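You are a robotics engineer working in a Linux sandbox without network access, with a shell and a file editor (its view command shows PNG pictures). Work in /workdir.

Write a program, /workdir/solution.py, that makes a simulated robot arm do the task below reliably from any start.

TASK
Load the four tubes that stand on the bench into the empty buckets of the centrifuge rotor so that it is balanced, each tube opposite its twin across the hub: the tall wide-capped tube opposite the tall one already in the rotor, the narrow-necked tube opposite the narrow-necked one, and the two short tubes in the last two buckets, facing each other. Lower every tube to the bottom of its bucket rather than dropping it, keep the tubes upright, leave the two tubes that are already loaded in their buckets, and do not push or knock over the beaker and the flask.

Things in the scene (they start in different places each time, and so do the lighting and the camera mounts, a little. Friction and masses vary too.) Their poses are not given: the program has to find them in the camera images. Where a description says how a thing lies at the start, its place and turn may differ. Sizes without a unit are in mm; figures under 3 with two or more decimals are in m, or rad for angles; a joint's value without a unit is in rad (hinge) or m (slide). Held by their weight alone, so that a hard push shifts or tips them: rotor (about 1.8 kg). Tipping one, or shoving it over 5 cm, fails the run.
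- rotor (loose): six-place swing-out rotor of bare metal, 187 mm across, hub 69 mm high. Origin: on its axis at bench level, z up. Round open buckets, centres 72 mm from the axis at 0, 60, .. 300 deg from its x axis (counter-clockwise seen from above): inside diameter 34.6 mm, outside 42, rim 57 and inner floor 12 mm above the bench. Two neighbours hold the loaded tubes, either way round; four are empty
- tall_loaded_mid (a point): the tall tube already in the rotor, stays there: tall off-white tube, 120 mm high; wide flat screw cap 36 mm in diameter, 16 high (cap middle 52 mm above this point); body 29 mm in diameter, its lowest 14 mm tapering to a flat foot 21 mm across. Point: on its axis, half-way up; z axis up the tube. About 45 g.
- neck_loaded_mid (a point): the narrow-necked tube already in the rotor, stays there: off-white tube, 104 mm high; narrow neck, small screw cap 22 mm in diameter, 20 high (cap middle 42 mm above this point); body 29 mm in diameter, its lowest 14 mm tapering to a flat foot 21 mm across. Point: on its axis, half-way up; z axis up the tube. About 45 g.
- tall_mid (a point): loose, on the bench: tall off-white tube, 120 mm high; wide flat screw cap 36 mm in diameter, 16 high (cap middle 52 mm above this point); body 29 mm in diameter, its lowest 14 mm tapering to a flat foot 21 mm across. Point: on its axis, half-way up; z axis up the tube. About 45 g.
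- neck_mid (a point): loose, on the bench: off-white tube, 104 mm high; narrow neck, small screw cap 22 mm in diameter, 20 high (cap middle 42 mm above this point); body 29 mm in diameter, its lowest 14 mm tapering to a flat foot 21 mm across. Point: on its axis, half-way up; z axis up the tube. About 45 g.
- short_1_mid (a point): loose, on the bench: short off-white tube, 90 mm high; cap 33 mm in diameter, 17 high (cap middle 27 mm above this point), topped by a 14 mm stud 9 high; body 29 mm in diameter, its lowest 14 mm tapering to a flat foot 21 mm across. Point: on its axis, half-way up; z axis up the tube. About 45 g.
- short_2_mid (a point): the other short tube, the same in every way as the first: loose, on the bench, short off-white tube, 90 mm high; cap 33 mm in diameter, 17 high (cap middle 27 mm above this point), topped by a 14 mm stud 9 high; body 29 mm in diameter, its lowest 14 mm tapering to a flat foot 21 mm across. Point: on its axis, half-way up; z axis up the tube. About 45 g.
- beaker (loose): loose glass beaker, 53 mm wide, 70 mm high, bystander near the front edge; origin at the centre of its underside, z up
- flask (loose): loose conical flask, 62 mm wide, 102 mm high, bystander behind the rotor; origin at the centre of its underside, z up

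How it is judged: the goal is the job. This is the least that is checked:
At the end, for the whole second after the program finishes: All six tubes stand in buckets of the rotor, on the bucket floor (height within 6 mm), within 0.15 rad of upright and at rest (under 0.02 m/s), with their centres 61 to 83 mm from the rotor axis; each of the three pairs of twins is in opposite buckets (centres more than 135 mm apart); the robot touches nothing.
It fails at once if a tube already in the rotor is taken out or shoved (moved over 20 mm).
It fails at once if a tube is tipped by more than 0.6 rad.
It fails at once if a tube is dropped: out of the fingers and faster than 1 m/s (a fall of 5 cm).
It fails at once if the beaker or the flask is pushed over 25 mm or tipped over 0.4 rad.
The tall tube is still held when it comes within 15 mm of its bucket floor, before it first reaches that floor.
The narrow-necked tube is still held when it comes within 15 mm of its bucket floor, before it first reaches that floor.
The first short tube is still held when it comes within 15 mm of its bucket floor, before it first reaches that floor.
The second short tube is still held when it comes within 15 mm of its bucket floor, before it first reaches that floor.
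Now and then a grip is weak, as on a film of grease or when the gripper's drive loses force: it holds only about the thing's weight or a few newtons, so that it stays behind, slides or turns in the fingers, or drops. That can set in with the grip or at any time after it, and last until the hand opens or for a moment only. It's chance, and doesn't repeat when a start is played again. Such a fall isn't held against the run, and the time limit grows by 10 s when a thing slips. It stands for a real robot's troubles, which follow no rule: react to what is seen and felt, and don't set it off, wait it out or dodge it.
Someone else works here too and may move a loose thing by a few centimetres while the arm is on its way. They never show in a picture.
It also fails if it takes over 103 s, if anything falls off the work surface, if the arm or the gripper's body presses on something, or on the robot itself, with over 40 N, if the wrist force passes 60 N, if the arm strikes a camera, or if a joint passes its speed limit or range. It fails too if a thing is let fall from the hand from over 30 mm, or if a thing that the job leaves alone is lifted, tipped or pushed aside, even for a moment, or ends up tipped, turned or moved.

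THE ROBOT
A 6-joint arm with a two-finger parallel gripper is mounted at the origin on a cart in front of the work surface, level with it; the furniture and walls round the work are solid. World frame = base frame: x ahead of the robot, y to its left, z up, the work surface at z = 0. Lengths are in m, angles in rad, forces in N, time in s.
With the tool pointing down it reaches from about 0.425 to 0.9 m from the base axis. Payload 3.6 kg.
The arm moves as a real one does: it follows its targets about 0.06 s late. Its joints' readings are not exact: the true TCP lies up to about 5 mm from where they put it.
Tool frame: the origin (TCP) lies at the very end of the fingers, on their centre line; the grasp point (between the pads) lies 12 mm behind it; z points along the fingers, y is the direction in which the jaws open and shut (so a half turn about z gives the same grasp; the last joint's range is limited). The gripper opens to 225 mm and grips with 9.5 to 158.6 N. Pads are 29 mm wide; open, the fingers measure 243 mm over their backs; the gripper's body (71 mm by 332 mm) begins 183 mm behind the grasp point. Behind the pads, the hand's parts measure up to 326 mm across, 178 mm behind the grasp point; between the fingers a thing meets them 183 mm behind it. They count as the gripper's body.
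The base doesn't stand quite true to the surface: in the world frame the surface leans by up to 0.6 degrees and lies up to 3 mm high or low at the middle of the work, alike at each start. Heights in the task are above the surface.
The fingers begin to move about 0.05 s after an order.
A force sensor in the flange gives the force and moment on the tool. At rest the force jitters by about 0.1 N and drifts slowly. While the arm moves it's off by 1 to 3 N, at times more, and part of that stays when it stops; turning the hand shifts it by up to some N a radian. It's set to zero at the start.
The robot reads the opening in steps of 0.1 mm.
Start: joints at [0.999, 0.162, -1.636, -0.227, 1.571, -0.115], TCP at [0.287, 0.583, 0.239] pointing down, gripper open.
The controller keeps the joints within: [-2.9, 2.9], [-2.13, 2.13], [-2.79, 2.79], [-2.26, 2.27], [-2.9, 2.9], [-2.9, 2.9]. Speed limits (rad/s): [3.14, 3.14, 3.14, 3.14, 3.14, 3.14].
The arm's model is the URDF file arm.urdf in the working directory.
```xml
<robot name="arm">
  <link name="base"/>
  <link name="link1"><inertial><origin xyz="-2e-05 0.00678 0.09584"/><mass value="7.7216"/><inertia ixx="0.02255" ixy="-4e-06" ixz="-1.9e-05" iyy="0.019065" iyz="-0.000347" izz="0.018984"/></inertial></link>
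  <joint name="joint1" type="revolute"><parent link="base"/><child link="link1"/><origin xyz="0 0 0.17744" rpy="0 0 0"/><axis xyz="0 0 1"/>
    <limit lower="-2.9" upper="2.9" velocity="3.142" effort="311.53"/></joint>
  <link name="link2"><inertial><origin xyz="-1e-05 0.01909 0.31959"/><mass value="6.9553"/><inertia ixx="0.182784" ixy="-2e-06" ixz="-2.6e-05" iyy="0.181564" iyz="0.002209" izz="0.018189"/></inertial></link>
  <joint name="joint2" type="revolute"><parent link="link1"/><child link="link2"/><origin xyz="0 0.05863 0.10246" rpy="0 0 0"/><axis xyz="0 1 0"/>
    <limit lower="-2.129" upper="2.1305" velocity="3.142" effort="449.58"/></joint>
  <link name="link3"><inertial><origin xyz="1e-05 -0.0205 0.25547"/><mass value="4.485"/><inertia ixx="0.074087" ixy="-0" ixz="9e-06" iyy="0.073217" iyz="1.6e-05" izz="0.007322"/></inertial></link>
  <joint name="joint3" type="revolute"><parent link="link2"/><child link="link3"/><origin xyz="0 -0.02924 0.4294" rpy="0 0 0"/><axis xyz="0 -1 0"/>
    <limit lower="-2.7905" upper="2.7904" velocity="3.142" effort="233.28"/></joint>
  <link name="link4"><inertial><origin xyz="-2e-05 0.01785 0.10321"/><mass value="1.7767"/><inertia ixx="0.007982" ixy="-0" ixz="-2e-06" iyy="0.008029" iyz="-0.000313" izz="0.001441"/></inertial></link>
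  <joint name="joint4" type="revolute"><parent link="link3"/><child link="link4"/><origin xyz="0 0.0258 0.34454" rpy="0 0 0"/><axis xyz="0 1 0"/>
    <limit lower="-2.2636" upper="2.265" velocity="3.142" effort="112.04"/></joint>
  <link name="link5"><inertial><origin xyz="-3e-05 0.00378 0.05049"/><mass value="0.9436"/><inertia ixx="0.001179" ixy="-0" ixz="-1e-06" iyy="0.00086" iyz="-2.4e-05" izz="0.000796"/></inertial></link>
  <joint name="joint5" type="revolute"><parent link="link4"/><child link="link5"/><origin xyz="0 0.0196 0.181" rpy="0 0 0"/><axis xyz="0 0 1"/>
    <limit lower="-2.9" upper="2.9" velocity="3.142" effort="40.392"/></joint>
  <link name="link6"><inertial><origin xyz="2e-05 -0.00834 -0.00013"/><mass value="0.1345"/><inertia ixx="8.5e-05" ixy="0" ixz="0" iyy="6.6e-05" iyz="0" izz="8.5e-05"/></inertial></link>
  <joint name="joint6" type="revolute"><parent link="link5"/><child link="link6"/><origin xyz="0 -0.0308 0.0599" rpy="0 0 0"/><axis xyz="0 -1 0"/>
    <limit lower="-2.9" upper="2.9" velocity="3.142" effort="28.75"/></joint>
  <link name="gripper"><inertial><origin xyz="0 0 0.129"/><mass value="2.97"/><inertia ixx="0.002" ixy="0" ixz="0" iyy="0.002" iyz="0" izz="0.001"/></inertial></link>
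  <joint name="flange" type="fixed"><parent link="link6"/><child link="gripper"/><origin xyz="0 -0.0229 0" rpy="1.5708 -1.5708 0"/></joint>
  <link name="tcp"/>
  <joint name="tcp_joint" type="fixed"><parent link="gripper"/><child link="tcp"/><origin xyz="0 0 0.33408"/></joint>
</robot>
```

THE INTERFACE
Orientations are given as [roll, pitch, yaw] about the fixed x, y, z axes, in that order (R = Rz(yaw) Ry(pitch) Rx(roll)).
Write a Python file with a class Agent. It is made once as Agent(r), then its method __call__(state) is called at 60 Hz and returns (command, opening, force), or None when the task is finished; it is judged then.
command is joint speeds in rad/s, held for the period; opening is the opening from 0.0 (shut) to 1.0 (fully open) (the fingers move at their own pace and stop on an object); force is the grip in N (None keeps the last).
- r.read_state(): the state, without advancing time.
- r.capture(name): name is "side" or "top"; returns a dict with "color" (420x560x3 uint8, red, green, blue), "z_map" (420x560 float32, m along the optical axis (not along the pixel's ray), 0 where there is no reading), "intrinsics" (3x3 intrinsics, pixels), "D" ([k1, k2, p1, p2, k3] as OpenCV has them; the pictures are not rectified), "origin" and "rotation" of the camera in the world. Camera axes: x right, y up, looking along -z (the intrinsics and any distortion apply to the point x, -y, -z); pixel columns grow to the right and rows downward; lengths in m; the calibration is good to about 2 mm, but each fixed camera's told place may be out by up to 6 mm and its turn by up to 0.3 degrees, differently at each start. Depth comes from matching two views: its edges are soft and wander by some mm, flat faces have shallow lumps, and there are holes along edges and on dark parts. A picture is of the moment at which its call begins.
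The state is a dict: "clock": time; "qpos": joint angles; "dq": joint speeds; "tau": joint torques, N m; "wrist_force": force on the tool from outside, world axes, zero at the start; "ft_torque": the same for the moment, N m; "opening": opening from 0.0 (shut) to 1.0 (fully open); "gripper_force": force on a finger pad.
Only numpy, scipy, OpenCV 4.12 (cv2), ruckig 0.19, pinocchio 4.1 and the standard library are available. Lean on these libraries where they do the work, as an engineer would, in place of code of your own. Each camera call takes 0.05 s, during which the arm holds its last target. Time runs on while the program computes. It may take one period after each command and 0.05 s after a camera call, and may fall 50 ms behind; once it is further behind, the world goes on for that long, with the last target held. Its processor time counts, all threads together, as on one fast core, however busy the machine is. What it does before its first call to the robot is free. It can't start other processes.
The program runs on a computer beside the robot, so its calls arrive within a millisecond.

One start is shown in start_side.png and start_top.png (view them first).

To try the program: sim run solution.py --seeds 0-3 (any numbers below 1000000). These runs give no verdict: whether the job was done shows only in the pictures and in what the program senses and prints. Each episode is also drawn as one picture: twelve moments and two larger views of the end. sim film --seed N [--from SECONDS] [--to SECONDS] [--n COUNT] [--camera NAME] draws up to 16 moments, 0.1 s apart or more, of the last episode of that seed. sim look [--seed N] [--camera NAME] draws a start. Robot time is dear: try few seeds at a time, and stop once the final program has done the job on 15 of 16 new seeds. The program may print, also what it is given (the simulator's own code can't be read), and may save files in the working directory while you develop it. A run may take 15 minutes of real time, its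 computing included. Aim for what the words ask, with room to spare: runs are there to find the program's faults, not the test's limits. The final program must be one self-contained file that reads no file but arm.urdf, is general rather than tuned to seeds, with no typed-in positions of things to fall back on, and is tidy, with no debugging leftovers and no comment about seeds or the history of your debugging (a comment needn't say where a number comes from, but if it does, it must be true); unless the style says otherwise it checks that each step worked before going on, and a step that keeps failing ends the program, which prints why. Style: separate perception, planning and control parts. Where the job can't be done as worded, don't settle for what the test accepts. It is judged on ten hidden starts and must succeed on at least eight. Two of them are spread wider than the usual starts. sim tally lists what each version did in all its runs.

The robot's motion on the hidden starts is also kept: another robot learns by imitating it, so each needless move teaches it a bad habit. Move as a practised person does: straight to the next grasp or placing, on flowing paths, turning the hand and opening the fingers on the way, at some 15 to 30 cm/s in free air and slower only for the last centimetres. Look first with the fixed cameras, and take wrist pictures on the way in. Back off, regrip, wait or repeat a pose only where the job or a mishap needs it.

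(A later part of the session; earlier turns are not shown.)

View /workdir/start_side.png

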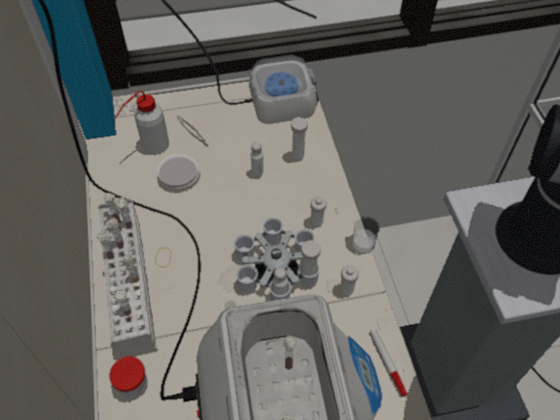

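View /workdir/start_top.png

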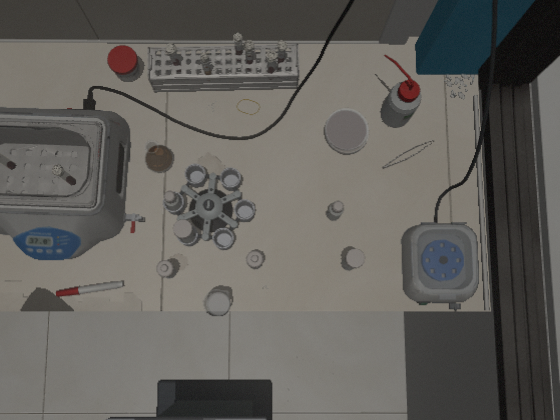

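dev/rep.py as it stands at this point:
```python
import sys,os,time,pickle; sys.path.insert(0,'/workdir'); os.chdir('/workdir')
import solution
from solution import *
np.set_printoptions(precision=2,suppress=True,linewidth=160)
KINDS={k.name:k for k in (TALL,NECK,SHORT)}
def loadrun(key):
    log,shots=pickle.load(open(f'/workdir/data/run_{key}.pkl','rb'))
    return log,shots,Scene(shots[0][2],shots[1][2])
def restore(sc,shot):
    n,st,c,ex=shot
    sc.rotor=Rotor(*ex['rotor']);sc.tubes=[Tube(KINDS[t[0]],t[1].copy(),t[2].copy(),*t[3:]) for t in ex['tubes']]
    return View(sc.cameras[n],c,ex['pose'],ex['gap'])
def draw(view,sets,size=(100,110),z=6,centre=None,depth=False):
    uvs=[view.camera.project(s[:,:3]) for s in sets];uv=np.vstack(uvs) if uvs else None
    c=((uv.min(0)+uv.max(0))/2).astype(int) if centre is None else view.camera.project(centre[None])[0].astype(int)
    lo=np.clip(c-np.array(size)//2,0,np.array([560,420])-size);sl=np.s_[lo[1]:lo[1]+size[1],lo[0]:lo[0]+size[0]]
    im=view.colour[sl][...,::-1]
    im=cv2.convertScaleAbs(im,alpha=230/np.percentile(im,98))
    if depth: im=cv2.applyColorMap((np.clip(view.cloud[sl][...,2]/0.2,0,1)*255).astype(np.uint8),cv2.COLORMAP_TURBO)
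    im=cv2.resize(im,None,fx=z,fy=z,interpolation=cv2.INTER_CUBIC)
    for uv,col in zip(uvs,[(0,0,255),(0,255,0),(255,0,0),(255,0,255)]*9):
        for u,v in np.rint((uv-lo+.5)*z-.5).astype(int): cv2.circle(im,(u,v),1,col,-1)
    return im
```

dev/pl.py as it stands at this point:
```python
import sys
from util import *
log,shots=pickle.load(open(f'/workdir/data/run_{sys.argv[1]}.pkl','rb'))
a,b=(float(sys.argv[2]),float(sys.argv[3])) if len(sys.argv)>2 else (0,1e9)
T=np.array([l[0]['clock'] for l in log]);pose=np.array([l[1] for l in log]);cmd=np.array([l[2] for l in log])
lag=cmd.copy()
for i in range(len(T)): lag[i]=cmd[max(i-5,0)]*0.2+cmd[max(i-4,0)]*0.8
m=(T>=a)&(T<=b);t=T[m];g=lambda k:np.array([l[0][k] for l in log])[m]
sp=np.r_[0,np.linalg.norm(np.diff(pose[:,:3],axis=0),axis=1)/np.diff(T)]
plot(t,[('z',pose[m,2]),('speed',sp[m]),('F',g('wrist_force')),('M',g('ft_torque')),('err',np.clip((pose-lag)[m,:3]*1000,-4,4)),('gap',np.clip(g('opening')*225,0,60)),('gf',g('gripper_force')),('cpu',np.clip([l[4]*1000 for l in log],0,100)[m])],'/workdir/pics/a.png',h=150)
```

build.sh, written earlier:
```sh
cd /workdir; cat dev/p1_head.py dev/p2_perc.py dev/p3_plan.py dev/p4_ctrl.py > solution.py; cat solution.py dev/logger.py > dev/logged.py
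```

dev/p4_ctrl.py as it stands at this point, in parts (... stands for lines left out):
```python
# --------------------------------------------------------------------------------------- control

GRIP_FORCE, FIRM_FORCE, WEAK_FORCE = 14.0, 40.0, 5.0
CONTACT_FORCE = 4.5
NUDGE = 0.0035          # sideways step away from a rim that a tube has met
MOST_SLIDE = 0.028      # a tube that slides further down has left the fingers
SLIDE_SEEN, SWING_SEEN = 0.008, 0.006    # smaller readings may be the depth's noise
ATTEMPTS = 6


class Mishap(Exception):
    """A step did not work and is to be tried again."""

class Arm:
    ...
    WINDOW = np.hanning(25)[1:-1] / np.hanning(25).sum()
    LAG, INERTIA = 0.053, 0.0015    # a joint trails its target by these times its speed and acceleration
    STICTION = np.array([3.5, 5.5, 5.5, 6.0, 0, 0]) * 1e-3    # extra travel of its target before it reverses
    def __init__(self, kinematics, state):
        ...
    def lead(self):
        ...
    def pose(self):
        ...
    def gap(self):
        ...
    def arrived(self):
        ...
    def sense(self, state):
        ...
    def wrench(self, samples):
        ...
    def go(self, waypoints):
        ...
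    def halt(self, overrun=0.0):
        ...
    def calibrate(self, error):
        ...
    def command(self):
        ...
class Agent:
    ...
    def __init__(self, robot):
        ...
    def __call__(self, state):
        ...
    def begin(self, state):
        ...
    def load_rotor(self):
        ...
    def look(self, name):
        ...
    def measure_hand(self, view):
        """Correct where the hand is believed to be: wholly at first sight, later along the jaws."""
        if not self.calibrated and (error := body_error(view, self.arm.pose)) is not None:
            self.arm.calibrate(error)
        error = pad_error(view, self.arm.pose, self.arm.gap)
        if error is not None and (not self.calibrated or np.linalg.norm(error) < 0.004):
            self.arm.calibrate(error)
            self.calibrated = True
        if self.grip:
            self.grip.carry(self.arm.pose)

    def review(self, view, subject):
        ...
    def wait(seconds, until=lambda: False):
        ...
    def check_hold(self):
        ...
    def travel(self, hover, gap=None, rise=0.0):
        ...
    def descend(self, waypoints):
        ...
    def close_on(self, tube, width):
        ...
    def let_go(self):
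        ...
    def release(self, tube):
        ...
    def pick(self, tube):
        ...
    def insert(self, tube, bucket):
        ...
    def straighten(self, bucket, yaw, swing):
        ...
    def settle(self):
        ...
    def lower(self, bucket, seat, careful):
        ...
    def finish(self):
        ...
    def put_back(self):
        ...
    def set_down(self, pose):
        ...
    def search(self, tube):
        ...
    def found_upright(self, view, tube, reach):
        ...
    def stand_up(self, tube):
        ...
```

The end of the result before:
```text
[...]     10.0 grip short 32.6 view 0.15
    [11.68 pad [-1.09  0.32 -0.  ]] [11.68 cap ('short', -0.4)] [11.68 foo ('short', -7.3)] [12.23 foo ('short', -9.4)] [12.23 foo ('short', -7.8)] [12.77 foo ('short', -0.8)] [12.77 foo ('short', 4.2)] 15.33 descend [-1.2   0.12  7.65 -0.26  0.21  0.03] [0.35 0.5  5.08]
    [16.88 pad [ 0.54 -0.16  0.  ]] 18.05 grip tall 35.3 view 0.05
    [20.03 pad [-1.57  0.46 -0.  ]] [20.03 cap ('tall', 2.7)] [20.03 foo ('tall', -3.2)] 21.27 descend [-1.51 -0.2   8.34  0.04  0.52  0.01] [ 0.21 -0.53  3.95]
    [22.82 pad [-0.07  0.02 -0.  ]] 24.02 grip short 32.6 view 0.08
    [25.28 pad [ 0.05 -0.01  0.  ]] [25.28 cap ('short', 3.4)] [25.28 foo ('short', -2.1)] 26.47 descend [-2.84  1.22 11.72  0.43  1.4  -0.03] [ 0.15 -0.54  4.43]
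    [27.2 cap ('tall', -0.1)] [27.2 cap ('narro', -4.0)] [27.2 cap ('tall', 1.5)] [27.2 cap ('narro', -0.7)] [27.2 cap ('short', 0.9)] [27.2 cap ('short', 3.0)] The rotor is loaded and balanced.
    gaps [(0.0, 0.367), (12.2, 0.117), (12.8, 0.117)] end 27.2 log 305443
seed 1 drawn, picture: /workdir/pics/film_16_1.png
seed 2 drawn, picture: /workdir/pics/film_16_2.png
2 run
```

```bash
cd /workdir && cat > dev/t7.py <<'E'
from rep import *
ims=[]
for key in sys.argv[1:]:
    log,shots,sc=loadrun(key);last=-9
    for s in shots[2:]:
        if s[0]!='side' or not any(t[4] for t in s[3]['tubes']): continue
        if s[1]['clock']-last<2: continue
        last=s[1]['clock']
        v=restore(sc,s);t=[t for t in sc.tubes if t.held][0];o=tube_outline(t,v.camera)
        ims.append(np.vstack([draw(v,[],centre=t.point(.05),size=(40,70),z=5),draw(v,[o],centre=t.point(.05),size=(40,70),z=5),draw(v,[o],centre=t.point(.05),size=(40,70),z=5,depth=True)]))
cv2.imwrite('pics/a.png',np.hstack(ims))
E
cd dev; python3 t7.py 319182 305443
```

View /workdir/pics/a.png

View /workdir/pics/film_16_2.png

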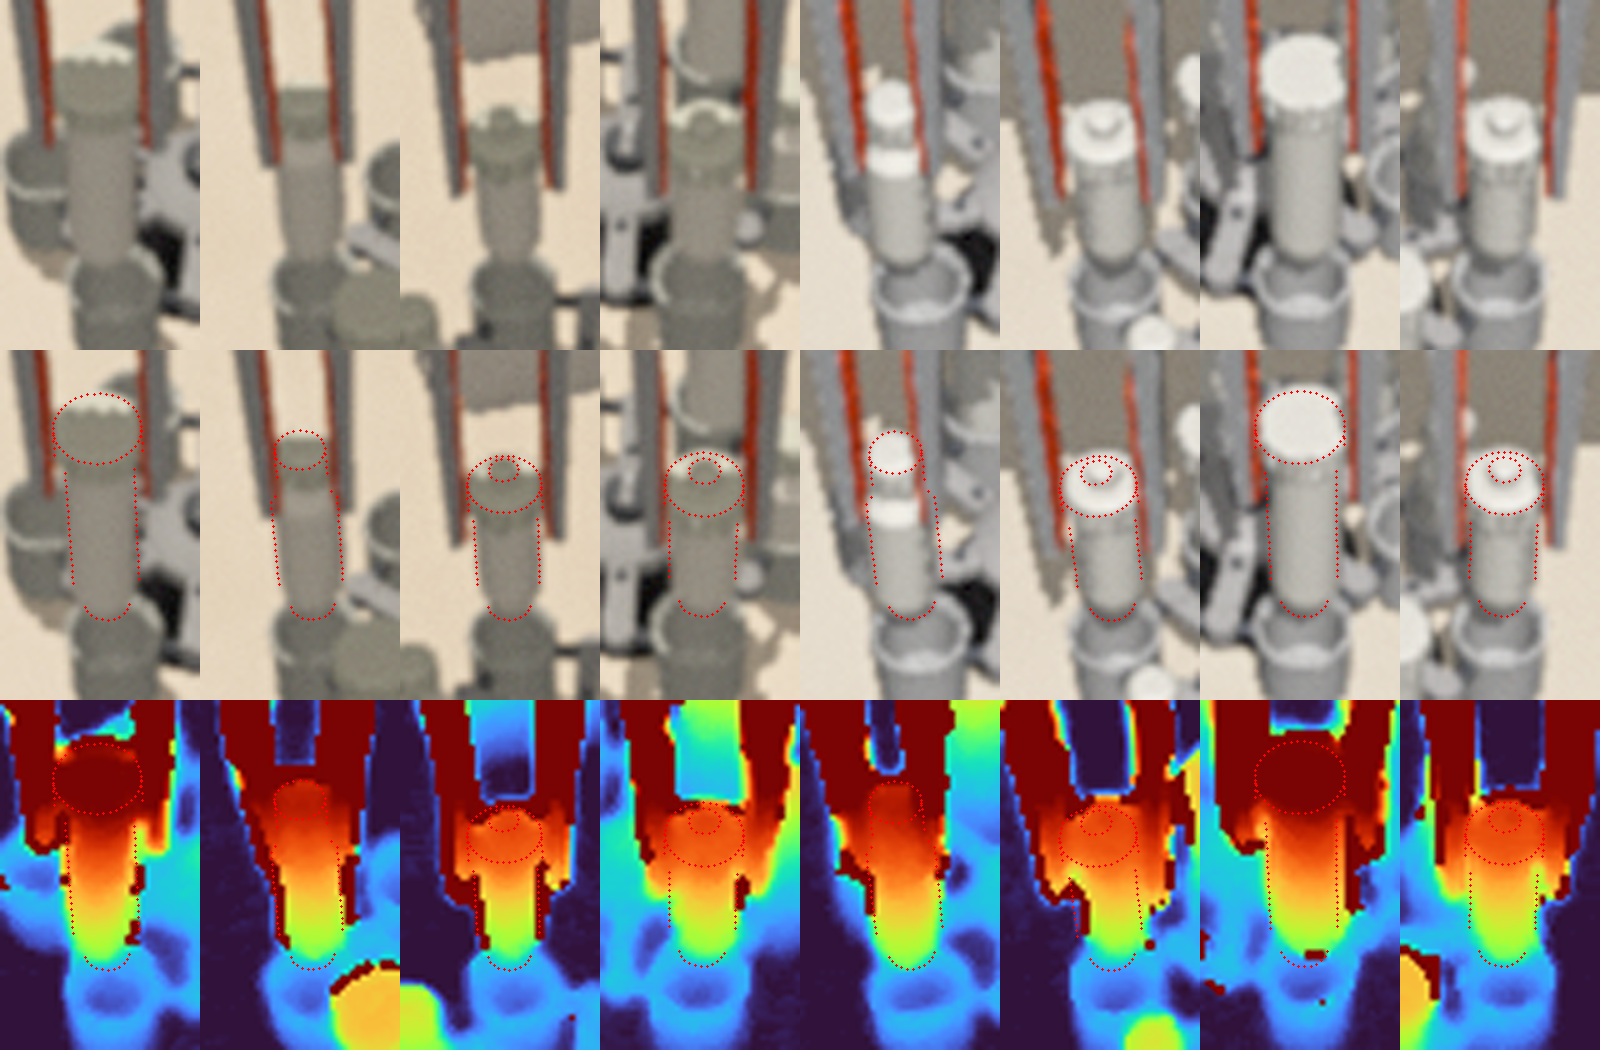

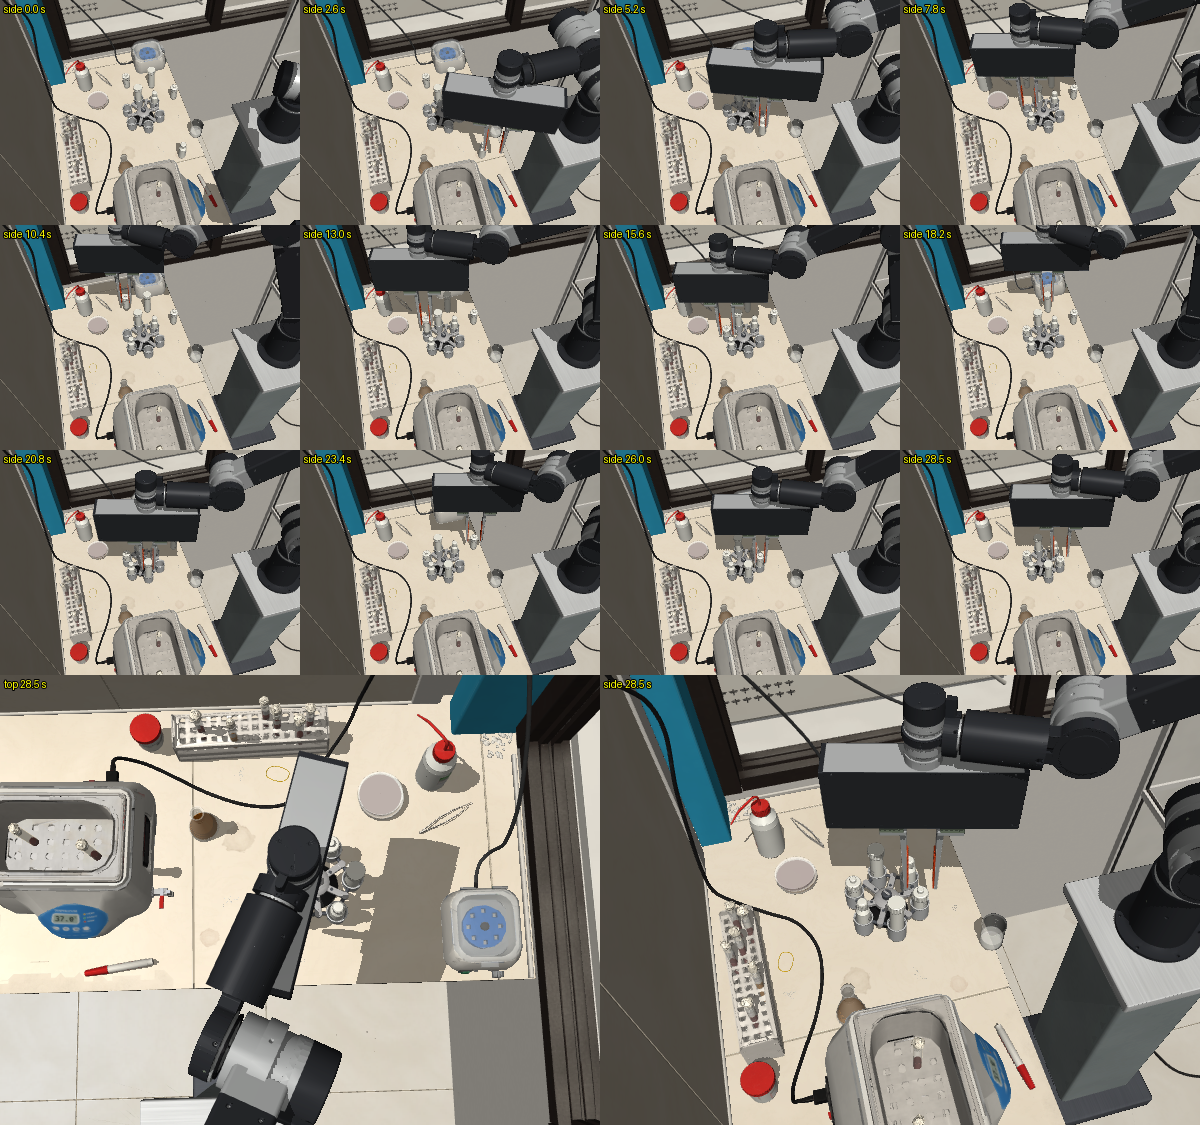

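```bash
cd /workdir && sed -i 's/SWING_SEEN = 0.008, 0.006/SWING_SEEN = 0.008, 0.013/; s/np.linalg.norm(error) < 0.004/np.linalg.norm(error) < 0.007/' dev/p4_ctrl.py && sh dev/build.sh && sim run dev/logged.py --seeds 4-7
```

```text
seed 4: ran (28.34 s, 0.24 s of it while the program computed)
  peaks (forces smoothed over 0.04 s; joint_speed as a share of its limit): {'wrist_N': 12.9, 'joint_speed': 0.27}
  printed:
    [3.16 bod [-0.37 -0.94 -3.17]] [3.16 pad [-2.56  0.99 -0.  ]] 3.23 rotor False [0. 0. 0.] 0.0
    4.46 grip tall 35.4 view 0.13
    [5.58 pad [ 0.12 -0.05  0.  ]] [5.58 cap ('tall', 3.1)] [5.58 foo ('tall', -2.3)] 7.14 descend None [-0.01 -0.05 -0.02]
    [7.14 cap ('tall', 1.2)] [9.16 pad [ 1.28 -0.49  0.  ]] 10.36 grip short 32.6 view 0.06
    10.53 WEAK 3.8
    10.91 descend None [ 0.03 -0.1   0.15]
    10.93 weak over 2.52
    The short tube: the grip gave as it was lifted.
    [11.06 pad [ 0.79 -0.31  0.  ]] 11.06 follow short True [ 411.07 -322.42    0.  ] [-1.15 -0.21  0.  ]
    11.79 grip short 32.7 view 0.06
    [13.74 pad [-2.12  0.82 -0.  ]] [13.74 cap ('short', 1.3)] [13.74 foo ('short', -0.1)] 14.91 descend [-2.53  0.42  9.74  0.34  1.12 -0.02] [0.42 0.01 4.91]
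    [16.66 pad [ 2.57 -0.74  0.  ]] 17.89 grip short 32.7 view 0.12
    [19.69 pad [-1.99  0.58 -0.  ]] [19.69 cap ('short', 1.0)] [19.69 foo ('short', -11.7)] 20.86 descend [-1.77  0.65  8.98  0.21  0.95 -0.02] [ 0.39 -0.21  4.89]
    [22.14 pad [ 2.12 -0.42  0.  ]] 23.31 grip narro 21.7 view 0.08
    [24.98 pad [-2.48  0.49 -0.  ]] [24.98 cap ('narro', -1.5)] [24.98 foo ('narro', -3.8)] 26.16 descend [-0.52  0.77  7.77  0.06  0.3  -0.  ] [ 0.31 -0.37  4.74]
    [26.99 cap ('tall', 8.5)] [26.99 cap ('narro', -2.2)] [26.99 cap ('tall', 1.0)] [26.99 cap ('narro', -2.6)] [26.99 cap ('short', 1.8)] [26.99 cap ('short', 0.6)] The rotor is loaded and balanced.
    gaps [(0.0, 0.358)] end 26.99 log 321374
seed 5: ran (27.53 s, 0.27 s of it while the program computed)
  peaks (forces smoothed over 0.04 s; joint_speed as a share of its limit): {'wrist_N': 8.55, 'joint_speed': 0.32}
  printed:
    [2.92 bod [-0.19 -0.38 -3.79]] [2.92 pad [-2.63  1.29 -0.  ]] 4.25 grip short 32.6 view 0.05
    [5.55 pad [ 1.75 -0.68  0.  ]] [5.55 cap ('short', 2.5)] [5.55 foo ('short', -0.6)] 6.7 descend [-3.21  0.85  9.8   0.35  1.03 -0.01] [ 0.23 -0.2   5.01]
    [8.43 pad [ 2.63 -1.02  0.  ]] 9.67 grip short 32.7 view 0.14
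    [11.35 pad [-3.18  1.23 -0.  ]] [11.35 cap ('short', 1.7)] [11.35 foo ('short', -4.6)] 12.55 descend [-2.04  0.31  8.59  0.27  0.85 -0.02] [0.37 0.04 4.48]
    [14.23 pad [ 2.44 -0.94  0.  ]] 15.4 grip narro 21.7 view 0.06
    [17.38 pad [-2.8   1.09 -0.  ]] [17.38 cap ('narro', -1.2)] [17.38 foo ('narro', -6.5)] 18.58 descend [ 0.38  1.27  8.04  0.34  0.41 -0.03] [ 0.45 -0.27  4.48]
    [20.7 pad [ 3.97 -0.78  0.  ]] 21.88 grip tall 35.4 view 0.09
    [24.23 pad [-4.2   1.22 -0.  ]] [24.23 cap ('tall', 2.6)] [24.23 foo ('tall', -9.5)] 25.45 descend [-1.58  0.81  7.97  0.29  0.58  0.  ] [ 0.24 -0.18  4.36]
    [26.18 cap None] [26.18 cap ('narro', -1.6)] [26.18 cap ('tall', 1.4)] [26.18 cap None] [26.18 cap ('short', 0.3)] [26.18 cap ('short', 1.4)] The rotor is loaded and balanced.
    gaps [(0.0, 0.383)] end 26.18 log 295781
seed 6: ran (25.51 s, 0.28 s of it while the program computed)
  peaks (forces smoothed over 0.04 s; joint_speed as a share of its limit): {'wrist_N': 7.88, 'joint_speed': 0.29}
  printed:
    [3.41 bod [ 0.77  2.68 -3.89]] [3.41 pad [-0.37  0.11 -0.  ]] 3.48 rotor False [0. 0. 0.] 0.0
    4.69 grip tall 35.4 view 0.09
    [6.06 pad [-0.67  0.19 -0.  ]] [6.06 cap ('tall', 0.1)] [6.06 foo ('tall', -1.6)] 7.24 descend [-2.1  -0.02  8.48  0.27  0.83 -0.03] [ 0.45 -0.25  4.7 ]
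    [8.89 pad [ 2.7  -0.78  0.  ]] 10.07 grip narro 21.6 view 0.12
    [11.54 pad [-1.94  0.56 -0.  ]] [11.54 cap ('narro', -2.1)] [11.54 foo ('narro', -7.5)] 12.69 descend [-2.24 -0.17  8.11  0.2   0.56 -0.02] [ 0.42 -0.27  5.14]
    [14.11 pad [ 1.2  -0.35  0.  ]] 15.31 grip short 32.6 view 0.02
    [16.56 pad [-0.68  0.2  -0.  ]] [16.56 cap ('short', 0.4)] [16.56 foo ('short', -4.2)] 17.71 descend [-3.56  2.51  9.76  0.4   1.15 -0.01] [ 0.22 -0.16  4.91]
    [19.02 pad [ 1.88 -0.55  0.  ]] 20.24 grip short 32.6 view 0.15
    [22.18 pad [-2.42  0.7  -0.  ]] [22.18 cap ('short', 1.2)] [22.18 foo ('short', -2.9)] 23.32 descend [-1.12  0.43  9.67  0.22  0.95 -0.03] [ 0.23 -0.52  5.11]
    [24.16 cap ('tall', -1.5)] [24.16 cap ('narro', 0.0)] [24.16 cap ('tall', -0.3)] [24.16 cap ('narro', -3.3)] [24.16 cap ('short', -0.1)] [24.16 cap ('short', 0.8)] The rotor is loaded and balanced.
    gaps [(0.0, 0.392)] end 24.16 log 303561
seed 7: ran (27.9 s, 0.25 s of it while the program computed)
  peaks (forces smoothed over 0.04 s; joint_speed as a share of its limit): {'wrist_N': 7.06, 'joint_speed': 0.29}
  printed:
    [2.83 bod [ 0.59  1.21 -3.39]] [2.83 pad [-2.01  0.99 -0.  ]] 4.17 grip short 32.6 view 0.00
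    [5.65 pad [ 1.38 -0.4   0.  ]] [5.65 cap ('short', 3.0)] [5.65 foo ('short', 6.0)] 6.82 descend [-0.88  0.72  9.09  0.24  0.9  -0.01] [0.36 0.05 4.96]
    [8.55 pad [ 3.08 -0.89  0.  ]] 9.73 grip tall 35.4 view 0.14
    [11.72 pad [-4.1   1.19 -0.  ]] [11.72 cap ('tall', 0.5)] [11.72 foo ('tall', -4.9)] 12.92 descend [-0.45  0.58  8.93  0.18  0.61 -0.01] [ 0.41 -0.29  4.75]
    [14.97 pad None] 16.17 grip short 32.8 view 0.06
    [17.92 pad None] [17.92 cap ('short', 3.1)] [17.92 foo ('short', -9.3)] 19.1 descend [-1.8  -0.26  8.15  0.21  0.89 -0.01] [ 0.27 -0.05  4.47]
    [20.9 pad [ 3.05 -0.88  0.  ]] 22.08 grip narro 21.6 view 0.05
    [24.52 pad [-2.6   0.75 -0.  ]] [24.52 cap ('narro', 1.0)] [24.52 foo ('narro', -3.6)] 25.72 descend [-1.61  0.57  9.67  0.02  0.69 -0.01] [ 0.24 -0.28  4.38]
    [26.55 cap ('tall', 5.4)] [26.55 cap ('narro', -15.8)] Stopped: a narrow-necked tube does not seem to be seated.
    gaps [(0.0, 0.367)] end 26.55 log 320503
seed 4 drawn, picture: /workdir/pics/film_20_4.png
seed 5 drawn, picture: /workdir/pics/film_20_5.png
seed 6 drawn, picture: /workdir/pics/film_20_6.png
seed 7 drawn, picture: /workdir/pics/film_20_7.png
4 run
```

```bash
cd /workdir && cat > dev/t8.py <<'E'
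from rep import *
for key in sys.argv[1:]:
    log,shots,sc=loadrun(key);k=Kinematics();k.lean=Rotation.from_rotvec(sc.lean).as_matrix();print(key,np.degrees(sc.lean))
    T=np.array([l[0]['clock'] for l in log]);M=np.array([l[0]['ft_torque'] for l in log]);F=np.array([l[0]['wrist_force'] for l in log]);Z=np.array([l[1][2] for l in log])
    for s in shots[2:]:
        if s[0]!='side': continue
        v=restore(sc,s);h=k.pose(s[1]['qpos']);b=body_error(v,h)
        if b is None: continue
        h2=h.copy();h2[:3]+=b;p=pad_error(v,h2,s[3]['gap'])
        held=[t for t in sc.tubes if t.held];ex=''
        if held:
            t=held[0];hand=s[3]['pose'];A=hand_axes(hand);e=pad_error(v,hand,s[3]['gap'])
            if e is not None: t.foot+=e
            sh,st=v.fit_outline(tube_outline(t,v.camera),lambda _:(A[:,1],A[:,0]),[(-.004,.004),(-.006,.006)])
            zf=Z-(hand[2]-t.foot[2]);m=(T>s[1]['clock']+0.2)&(T<s[1]['clock']+3);m&=np.cumsum(m&(zf<0.016))==0;m&=zf<0.058
            ex=f'{t.kind.name[:5]} edges {sh*1000} {st:.1f} swing {foot_swing(v,t,hand)*1000:.1f}'+(f' maxM {np.abs(M[m]-M[m][0])[:,:2].max():.2f} Fz {(F[m]-F[m][0])[:,2].max():.1f}' if m.any() else '')
        print('  ',(h[:3]*1000).round(),None if p is None else (b+p)*1000,ex)
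E
cd dev; python3 t8.py 319182 305443 321374 295781 303561 320503
```

```text
319182 [-0.38  0.1   0.  ]
   [518. -59. 157.] [-2.42  3.05 -3.06] 
   [ 571. -147.  177.] [-1.9   2.34 -4.74] tall edges [-0.22 -0.53] 9.6 swing -0.9 maxM 0.16 Fz 0.9
   [ 626. -321.  132.] [-0.83  2.93 -5.82] 
   [ 582. -215.  164.] [-1.83  2.76 -4.68] narro edges [-0.37  3.32] 11.9 swing -6.1 maxM 0.21 Fz 2.0
   [ 582. -216.  159.] [-1.78  2.73 -4.76] narro edges [-0.35  3.55] 11.8 swing -2.4 maxM 0.21 Fz 2.0
   [ 582. -217.  159.] [-1.81  2.57 -4.94] narro edges [-0.35  2.53] 11.6 swing -1.2 maxM 0.21 Fz 2.0
   [ 464. -330.  117.] [-2.05  3.01 -3.65] 
   [ 530. -264.  143.] [-2.3   2.52 -4.67] short edges [-0.06 -0.65] 11.0 swing -8.8 maxM 0.22 Fz 0.4
   [ 530. -265.  138.] [-2.1   3.24 -4.91] short edges [-0.38 -0.42] 10.4 swing -7.7 maxM 0.67 Fz 0.9
   [ 530. -265.  138.] [-2.15  3.03 -4.8 ] short edges [-0.38 -0.85] 10.5 swing -7.9 maxM 0.67 Fz 0.9
   [ 530. -263.  138.] [-1.92  3.18 -3.82] short edges [-0.38 -0.89] 11.5 swing 2.4 maxM 0.67 Fz 0.9
   [ 530. -263.  138.] [-1.95  3.01 -4.25] short edges [-0.54 -0.89] 11.3 swing 0.6 maxM 0.67 Fz 0.9
   [ 398. -286.  117.] [-2.25  2.78 -3.55] 
   [ 501. -123.  143.] [-2.7   2.76 -3.7 ] short edges [-0.12 -0.66] 12.5 swing -4.0 maxM 0.12 Fz 0.0
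   [ 501. -123.  165.] [-2.85  2.41 -4.29] 
305443 [-0.27 -0.15  0.  ]
   [460.  38. 139.] [ 3.73  2.57 -2.8 ] 
   [ 622. -150.  165.] [ 5.92  2.83 -4.42] narro edges [ 0.11 -1.12] 13.7 swing 2.6 maxM 0.07 Fz 0.5
   [ 592. -380.  116.] [7.87 3.22 0.  ] 
   [ 620. -219.  142.] [ 6.8   4.07 -4.43] short edges [ 1.09 -3.8 ] 15.2 swing -7.3 maxM 0.61 Fz 1.5
   [ 620. -219.  138.] [ 6.65  3.82 -4.15] short edges [ 0.94 -3.19] 14.3 swing -9.4 maxM 0.96 Fz 1.6
   [ 620. -219.  138.] [ 6.7   3.5  -3.95] short edges [ 1.42 -3.99] 14.3 swing -7.8 maxM 0.96 Fz 1.6
   [ 621. -219.  138.] [ 6.96  4.1  -3.86] short edges [ 0.3  -2.51] 12.6 swing -0.9 maxM 0.96 Fz 1.6
   [ 621. -218.  137.] [ 6.89  3.85 -3.83] short edges [ 0.46 -2.07] 12.8 swing 4.2 maxM 0.96 Fz 1.6
   [ 494. -360.  147.] [ 7.15  2.4  -0.  ] 
   [ 552. -115.  176.] [ 5.51  2.35 -4.1 ] tall edges [ 0.02 -2.9 ] 16.2 swing -3.2 maxM 0.21 Fz 0.6
   [ 399. -260.  117.] [ 5.49  2.52 -4.51] 
   [ 494. -154.  143.] [ 5.52  2.7  -4.71] short edges [-0.09 -2.3 ] 14.2 swing -2.1 maxM 0.08 Fz 0.3
   [ 493. -154.  135.] [ 5.33  2.73 -4.92] 
321374 [-0.44  0.07  0.  ]
   [571.  63. 156.] [-2.92  0.05 -3.17] 
   [546. -36. 177.] [-2.89 -0.53 -3.1 ] tall edges [ 0.24 -1.83] 11.2 swing -2.3 maxM 0.34 Fz 0.9
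   [546. -36. 102.] [-2.59 -0.06 -3.42] tall edges [ 0.62 -5.64] 10.3 swing 3.4
   [ 414. -323.  117.] [-1.41 -0.11 -5.26] 
   [ 412. -322.   62.] [-0.86 -1.26 -4.35] 
   [481. -70. 144.] [-2.9   0.01 -3.28] short edges [-0.02 -1.38] 10.3 swing -0.1 maxM 0.08 Fz 1.7
   [ 554. -316.  119.] [-0.29 -0.63 -4.28] 
   [ 605. -144.  143.] [-2.24 -0.36 -4.56] short edges [ 0.52 -2.18] 11.3 swing -11.7 maxM 0.25 Fz 1.0
   [ 606. -264.  130.] [-0.13 -0.48 -4.69] 
   [605. -72. 164.] [-2.8  -0.46 -4.12] narro edges [-0.45 -1.57] 8.5 swing -3.8 maxM 0.12 Fz 1.4
   [608. -73. 165.] [-2.51 -0.35 -3.9 ] 
295781 [-0.41 -0.07  0.  ]
   [438.  52. 126.] [-2.82  0.91 -3.79] 
   [574.  -2. 145.] [-0.95  0.27 -3.25] short edges [-0.42 -1.03] 15.3 swing -0.6 maxM 0.19 Fz 0.3
   [ 536. -248.  118.] [ 1.64 -0.14 -5.49] 
   [462. -98. 144.] [-1.87  0.21 -4.3 ] short edges [ 1.3  -2.08] 12.4 swing -4.6 maxM 0.13 Fz 0.3
   [ 448. -319.  132.] [1.06 0.08 0.  ] 
   [447. -28. 164.] [-2.    0.51 -3.49] narro edges [ 0.93 -7.4 ] 14.5 swing -6.5 maxM 0.19 Fz 2.6
   [ 634. -328.  148.] [ 1.99  0.48 -3.27] 
   [498.  21. 177.] [-2.48  0.48 -3.5 ] tall edges [ 1.41 -3.73] 15.6 swing -9.5 maxM 0.09 Fz 1.2
   [503.  19. 166.] [-1.93 -0.02 -3.5 ] 
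303561 [-0.56 -0.19  0.  ]
   [584. -16. 155.] [ 0.41  2.78 -3.89] 
   [ 452. -122.  178.] [-0.52  2.19 -4.64] tall edges [ 0.49 -2.28] 12.8 swing -1.6 maxM 0.12 Fz 0.9
   [ 552. -345.  133.] [ 2.47  2.08 -0.  ] 
   [ 431. -191.  165.] [ 0.07  1.56 -3.95] narro edges [ 0.71 -1.  ] 14.8 swing -7.5 maxM 0.09 Fz 0.5
   [ 410. -363.  118.] [1.28 1.29 0.  ] 
   [ 483. -243.  144.] [ 0.77  1.8  -4.47] short edges [ 0.04 -0.61] 13.2 swing -4.2 maxM 0.08 Fz 0.1
   [ 585. -282.  118.] [ 2.78  1.99 -3.52] 
   [ 519. -104.  144.] [ 0.22  1.98 -4.03] short edges [-0.36 -1.06] 10.7 swing -2.9 maxM 0.13 Fz 0.4
   [ 521. -104.  166.] [ 0.29  2.23 -4.26] 
320503 [-0.43 -0.22  0.  ]
   [466.  80. 126.] [-1.42  2.19 -3.39] 
   [624. -41. 145.] [ 0.15  2.67 -3.09] short edges [0.54 0.11] 10.6 swing 6.0 maxM 0.09 Fz 0.4
   [ 579. -286.  147.] [ 3.    2.13 -4.24] 
   [494. -21. 176.] [-1.07  2.18 -3.23] tall edges [ 0.85 -2.41] 11.7 swing -4.9 maxM 0.08 Fz 0.8
   [ 492. -369.  118.] None 
   [487. -93. 144.] None short edges [-0.02 -1.71] 9.5 swing -9.3 maxM 0.07 Fz 1.1
   [ 391. -346.  132.] [1.69 0.28 0.  ] 
   [562.   5. 164.] [-0.53  2.26 -3.71] narro edges [-0.55 -2.03] 10.7 swing -3.6 maxM 0.10 Fz 0.7
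   [565.   4. 165.] [ 0.02  1.97 -3.08]
```

```bash
cd /workdir && cat > dev/t9.py <<'E'
from rep import *
solution.WALL_BLUR=0.0045
R=[];red=[]
_f=View.fit_red
def f(s,*a): r=_f(s,*a);red.append(round(r[1],1));return r
View.fit_red=f
for key in '319182 305443 321374 295781 303561 320503'.split():
    log,shots,sc=loadrun(key);last=-9
    for s in shots[2:]:
        if s[0]!='side': continue
        v=restore(sc,s);hand=s[3]['pose'];A=hand_axes(hand);e=pad_error(v,hand,s[3]['gap'])
        held=[t for t in sc.tubes if t.held]
        if not held or s[1]['clock']-last<3: continue
        last=s[1]['clock'];t=held[0]
        if e is not None: t.foot+=e
        g0=Grip.between(hand,t);row=[]
        for true in (0,-0.012,0.012,0.022):
            g=Grip(t,g0.foot.copy(),g0.axis.copy(),0);g.swing(-true);g.carry(hand)
            d=foot_swing(v,t,hand);cap=t.point(t.kind.cap_middle);o=tube_outline(t,v.camera);o=o[(o[:,:3]-t.foot)@t.axis<0.03]
            mot=lambda p:(np.outer(1-(p-t.foot)@t.axis/t.kind.cap_middle,A[:,0]),A[:,1])
            (ed,_),st=v.fit_outline(o,mot,[(d-0.008,d+0.008),(-.002,.002)])
            row+=[(d-true)*1000,(ed-true)*1000]
        R.append(row+[st])
R=np.array(R);print(R.round(1));print(R.mean(0),R.std(0));print(sorted(red))
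log,shots,sc=loadrun(321374)
for l in log:
    if 10.3<l[0]['clock']<11.0: print(round(l[0]['clock'],3),round(l[0]['opening']*225,2),round(l[0]['gripper_force'],2),l[0]['wrist_force'],l[1][:3]*1000)
E
cd dev; python3 t9.py; python3 pl.py 321374 0 16
```

View /workdir/pics/a.png

```text
[[  2.2  -0.4  -0.1   0.9   1.7  -1.3  -1.6 -22.    0. ]
 [ -3.1  -4.7  -8.7  -3.   -2.9  -5.   -5.9 -22.    0. ]
 [ -5.6  -4.1 -11.9  -2.5  -3.8  -4.4  -6.8  -4.1  11.7]
 [ -0.2   0.   -8.4   0.9  -1.2  -0.9  -5.1 -22.    0. ]
 [  4.8  -3.    1.5  -1.7   3.7  -2.9  -0.7 -22.    0. ]
 [ -4.2   4.1 -12.8  -3.8   0.   -6.3  -3.  -22.    0. ]
 [ -1.   -4.2  -4.   -2.9   0.6  -4.5  -2.5 -22.    0. ]
 [  1.7  -5.3  -4.5  -3.4   0.8  -5.8  -4.7 -22.    0. ]
 [  1.1  10.2  -2.7   5.5   1.1  10.9  -2.3 -22.    0. ]
 [  3.5  -5.4  -1.6 -11.1   2.6  -5.4  -3.2 -22.    0. ]
 [ -7.7  -5.8 -17.2  -7.9  -2.3  -6.3  -5.9 -22.    0. ]
 [ -0.8   9.3  -4.9   4.9  -0.2  10.   -4.6 -22.    0. ]
 [  3.1  -2.7  -4.9  -1.2   2.5  -3.3  -3.6 -22.    0. ]
 [  1.8  -5.6  -3.3  -3.7   1.4  -6.2  -4.2 -22.    0. ]
 [ -3.8  -6.1  -8.6  -4.9  -1.7  -6.6  -5.3 -22.    0. ]
 [ -9.7  -4.4 -10.7  -3.8  -4.1  -4.8  -7.3 -22.    0. ]
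 [  1.6  -4.8  -2.5  -3.5   1.2  -5.   -2.2 -22.    0. ]
 [ -3.8   6.   -7.7  -4.4  -1.3   6.   -4.3 -22.    0. ]
 [ -0.5  -6.1  -7.5  -3.5  -0.4  -6.7  -4.5 -22.    0. ]
 [ -0.1   7.7  -7.2  -1.    0.1   9.1  -4.8 -22.    0. ]
 [  9.7  13.4   7.5  14.9   6.6 -12.   -0.7 -22.    0. ]
 [ -3.8  -3.3  -7.7  -2.4  -2.3  -3.5  -5.9 -22.    0. ]
 [ -5.6  -3.4  -9.   -1.4  -1.1  -3.7  -5.5 -22.    0. ]
 [ -0.5   9.3  -7.   -1.5  -0.1   9.9  -5.4 -22.    0. ]]
[ -0.86  -0.4   -6.    -1.68   0.04  -2.03  -4.18 -21.25   0.49] [4.21 6.12 5.   4.82 2.38 6.16 1.77 3.58 2.34]
[9.0, 9.3, 12.7, 13.0, 13.2, 13.5, 13.8, 15.8, 16.2, 16.9, 17.3, 18.3, 18.6, 19.3, 20.4, 22.9, 23.1, 23.1, 23.3, 24.2, 24.5, 24.8, 25.5, 25.8, 26.8, 27.3, 27.6, 27.7, 27.7, 27.9, 29.2, 29.3, 29.5, 29.8, 30.2, 30.2, 31.0, 31.7, 31.8, 32.8, 34.0, 34.2, 35.9, 36.3, 36.6, 37.0, 38.8, 41.0, 41.9, 43.4, 43.7, 44.7, 46.7, 47.9, 49.4, 49.8, 52.6, 52.9, 53.1, 54.1, 55.2, 55.2, 56.0, 58.3, 58.6, 58.7]
10.308 32.61 14.0 [0.57 0.61 0.29] [ 411.12 -322.42   58.99]
10.325 32.61 13.97 [0.7  0.15 0.54] [ 411.13 -322.43   59.  ]
10.342 32.61 13.97 [0.41 0.37 0.19] [ 411.11 -322.41   58.98]
10.358 32.61 13.97 [0.69 0.27 0.25] [ 411.12 -322.42   58.99]
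10.375 32.61 13.97 [0.42 0.48 0.49] [ 411.11 -322.41   58.98]
10.392 32.61 13.97 [0.58 0.42 0.35] [ 411.13 -322.42   58.99]
10.408 32.61 13.97 [0.07 0.36 0.31] [ 411.12 -322.41   58.99]
10.425 32.61 13.97 [0.55 0.65 0.22] [ 411.12 -322.41   58.99]
10.442 32.61 13.98 [ 1.14 -0.4   2.02] [ 411.11 -322.4    58.99]
10.458 32.61 13.96 [ 3.67 -1.67  9.08] [ 410.98 -322.22   58.88]
10.475 32.61 13.96 [ 2.79 -1.84  7.77] [ 410.79 -321.93   58.88]
10.492 32.72 9.97 [-0.33  1.    0.05] [ 410.46 -321.5    58.85]
10.508 32.83 5.52 [-1.5   2.   -1.69] [ 410.15 -321.15   58.84]
10.525 32.83 3.8 [-0.77  1.44 -3.2 ] [ 410.02 -321.01   59.01]
10.542 32.83 3.13 [-0.52  0.93 -3.22] [ 410.11 -321.05   59.45]
10.558 32.94 2.82 [ 0.58  0.66 -2.05] [ 410.35 -321.26   60.15]
10.575 32.94 2.67 [0.43 0.77 0.99] [ 410.7  -321.58   60.93]
10.592 32.94 2.6 [1.1  0.84 2.31] [ 411.09 -321.94   61.6 ]
10.608 32.94 2.56 [ 1.45 -0.04  3.45] [ 411.36 -322.26   62.01]
10.625 32.94 2.54 [ 1.65 -1.02  2.49] [ 411.43 -322.45   62.13]
10.642 32.94 2.53 [-0.63  0.75 -0.54] [ 411.34 -322.46   62.09]
10.658 32.94 2.52 [ 1.14  0.53 -0.83] [ 411.34 -322.51   62.1 ]
10.675 32.94 2.52 [1.01 0.25 1.35] [ 411.32 -322.54   62.12]
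10.692 32.94 2.52 [ 0.14  0.72 -0.69] [ 411.28 -322.56   62.09]
10.708 32.94 2.52 [ 0.78  0.38 -0.04] [ 411.27 -322.61   62.11]
10.725 32.94 2.52 [-0.82  1.01 -1.66] [ 411.28 -322.66   62.13]
10.742 32.94 2.5 [-0.8   1.07 -0.46] [ 411.48 -322.89   62.25]
10.758 32.94 2.52 [-0.36  0.72  0.02] [ 411.79 -323.22   62.35]
10.775 32.94 2.52 [ 1.45 -1.39  1.87] [ 412.09 -323.55   62.38]
10.792 32.94 2.51 [ 1.48 -1.22  2.3 ] [ 412.23 -323.73   62.24]
10.808 32.94 2.52 [ 1.19 -1.04  2.22] [ 412.18 -323.67   61.89]
10.825 32.94 2.52 [ 1.08 -0.26  0.84] [ 411.98 -323.44   61.37]
10.842 32.94 2.53 [ 0.51 -0.38  0.23] [ 411.71 -323.18   60.78]
10.858 32.94 2.51 [ 0.53  0.65 -0.39] [ 411.48 -322.93   60.24]
10.875 32.94 2.52 [ 0.25  0.79 -0.55] [ 411.28 -322.71   59.78]
10.892 32.94 2.52 [0.27 1.02 0.09] [ 411.15 -322.58   59.44]
10.908 32.94 2.52 [0.48 0.89 0.22] [ 411.05 -322.47   59.15]
10.925 32.94 2.52 [ 0.8   0.8  -0.11] [ 410.98 -322.41   58.95]
10.942 32.94 2.52 [1.04 0.93 0.3 ] [ 410.92 -322.35   58.78]
10.958 32.94 2.52 [1.05 0.74 0.5 ] [ 410.86 -322.29   58.66]
10.975 33.37 0.0 [0.95 1.23 0.36] [ 410.82 -322.23   58.55]
10.992 34.47 0.0 [0.8  1.5  0.41] [ 410.78 -322.19   58.48]
```

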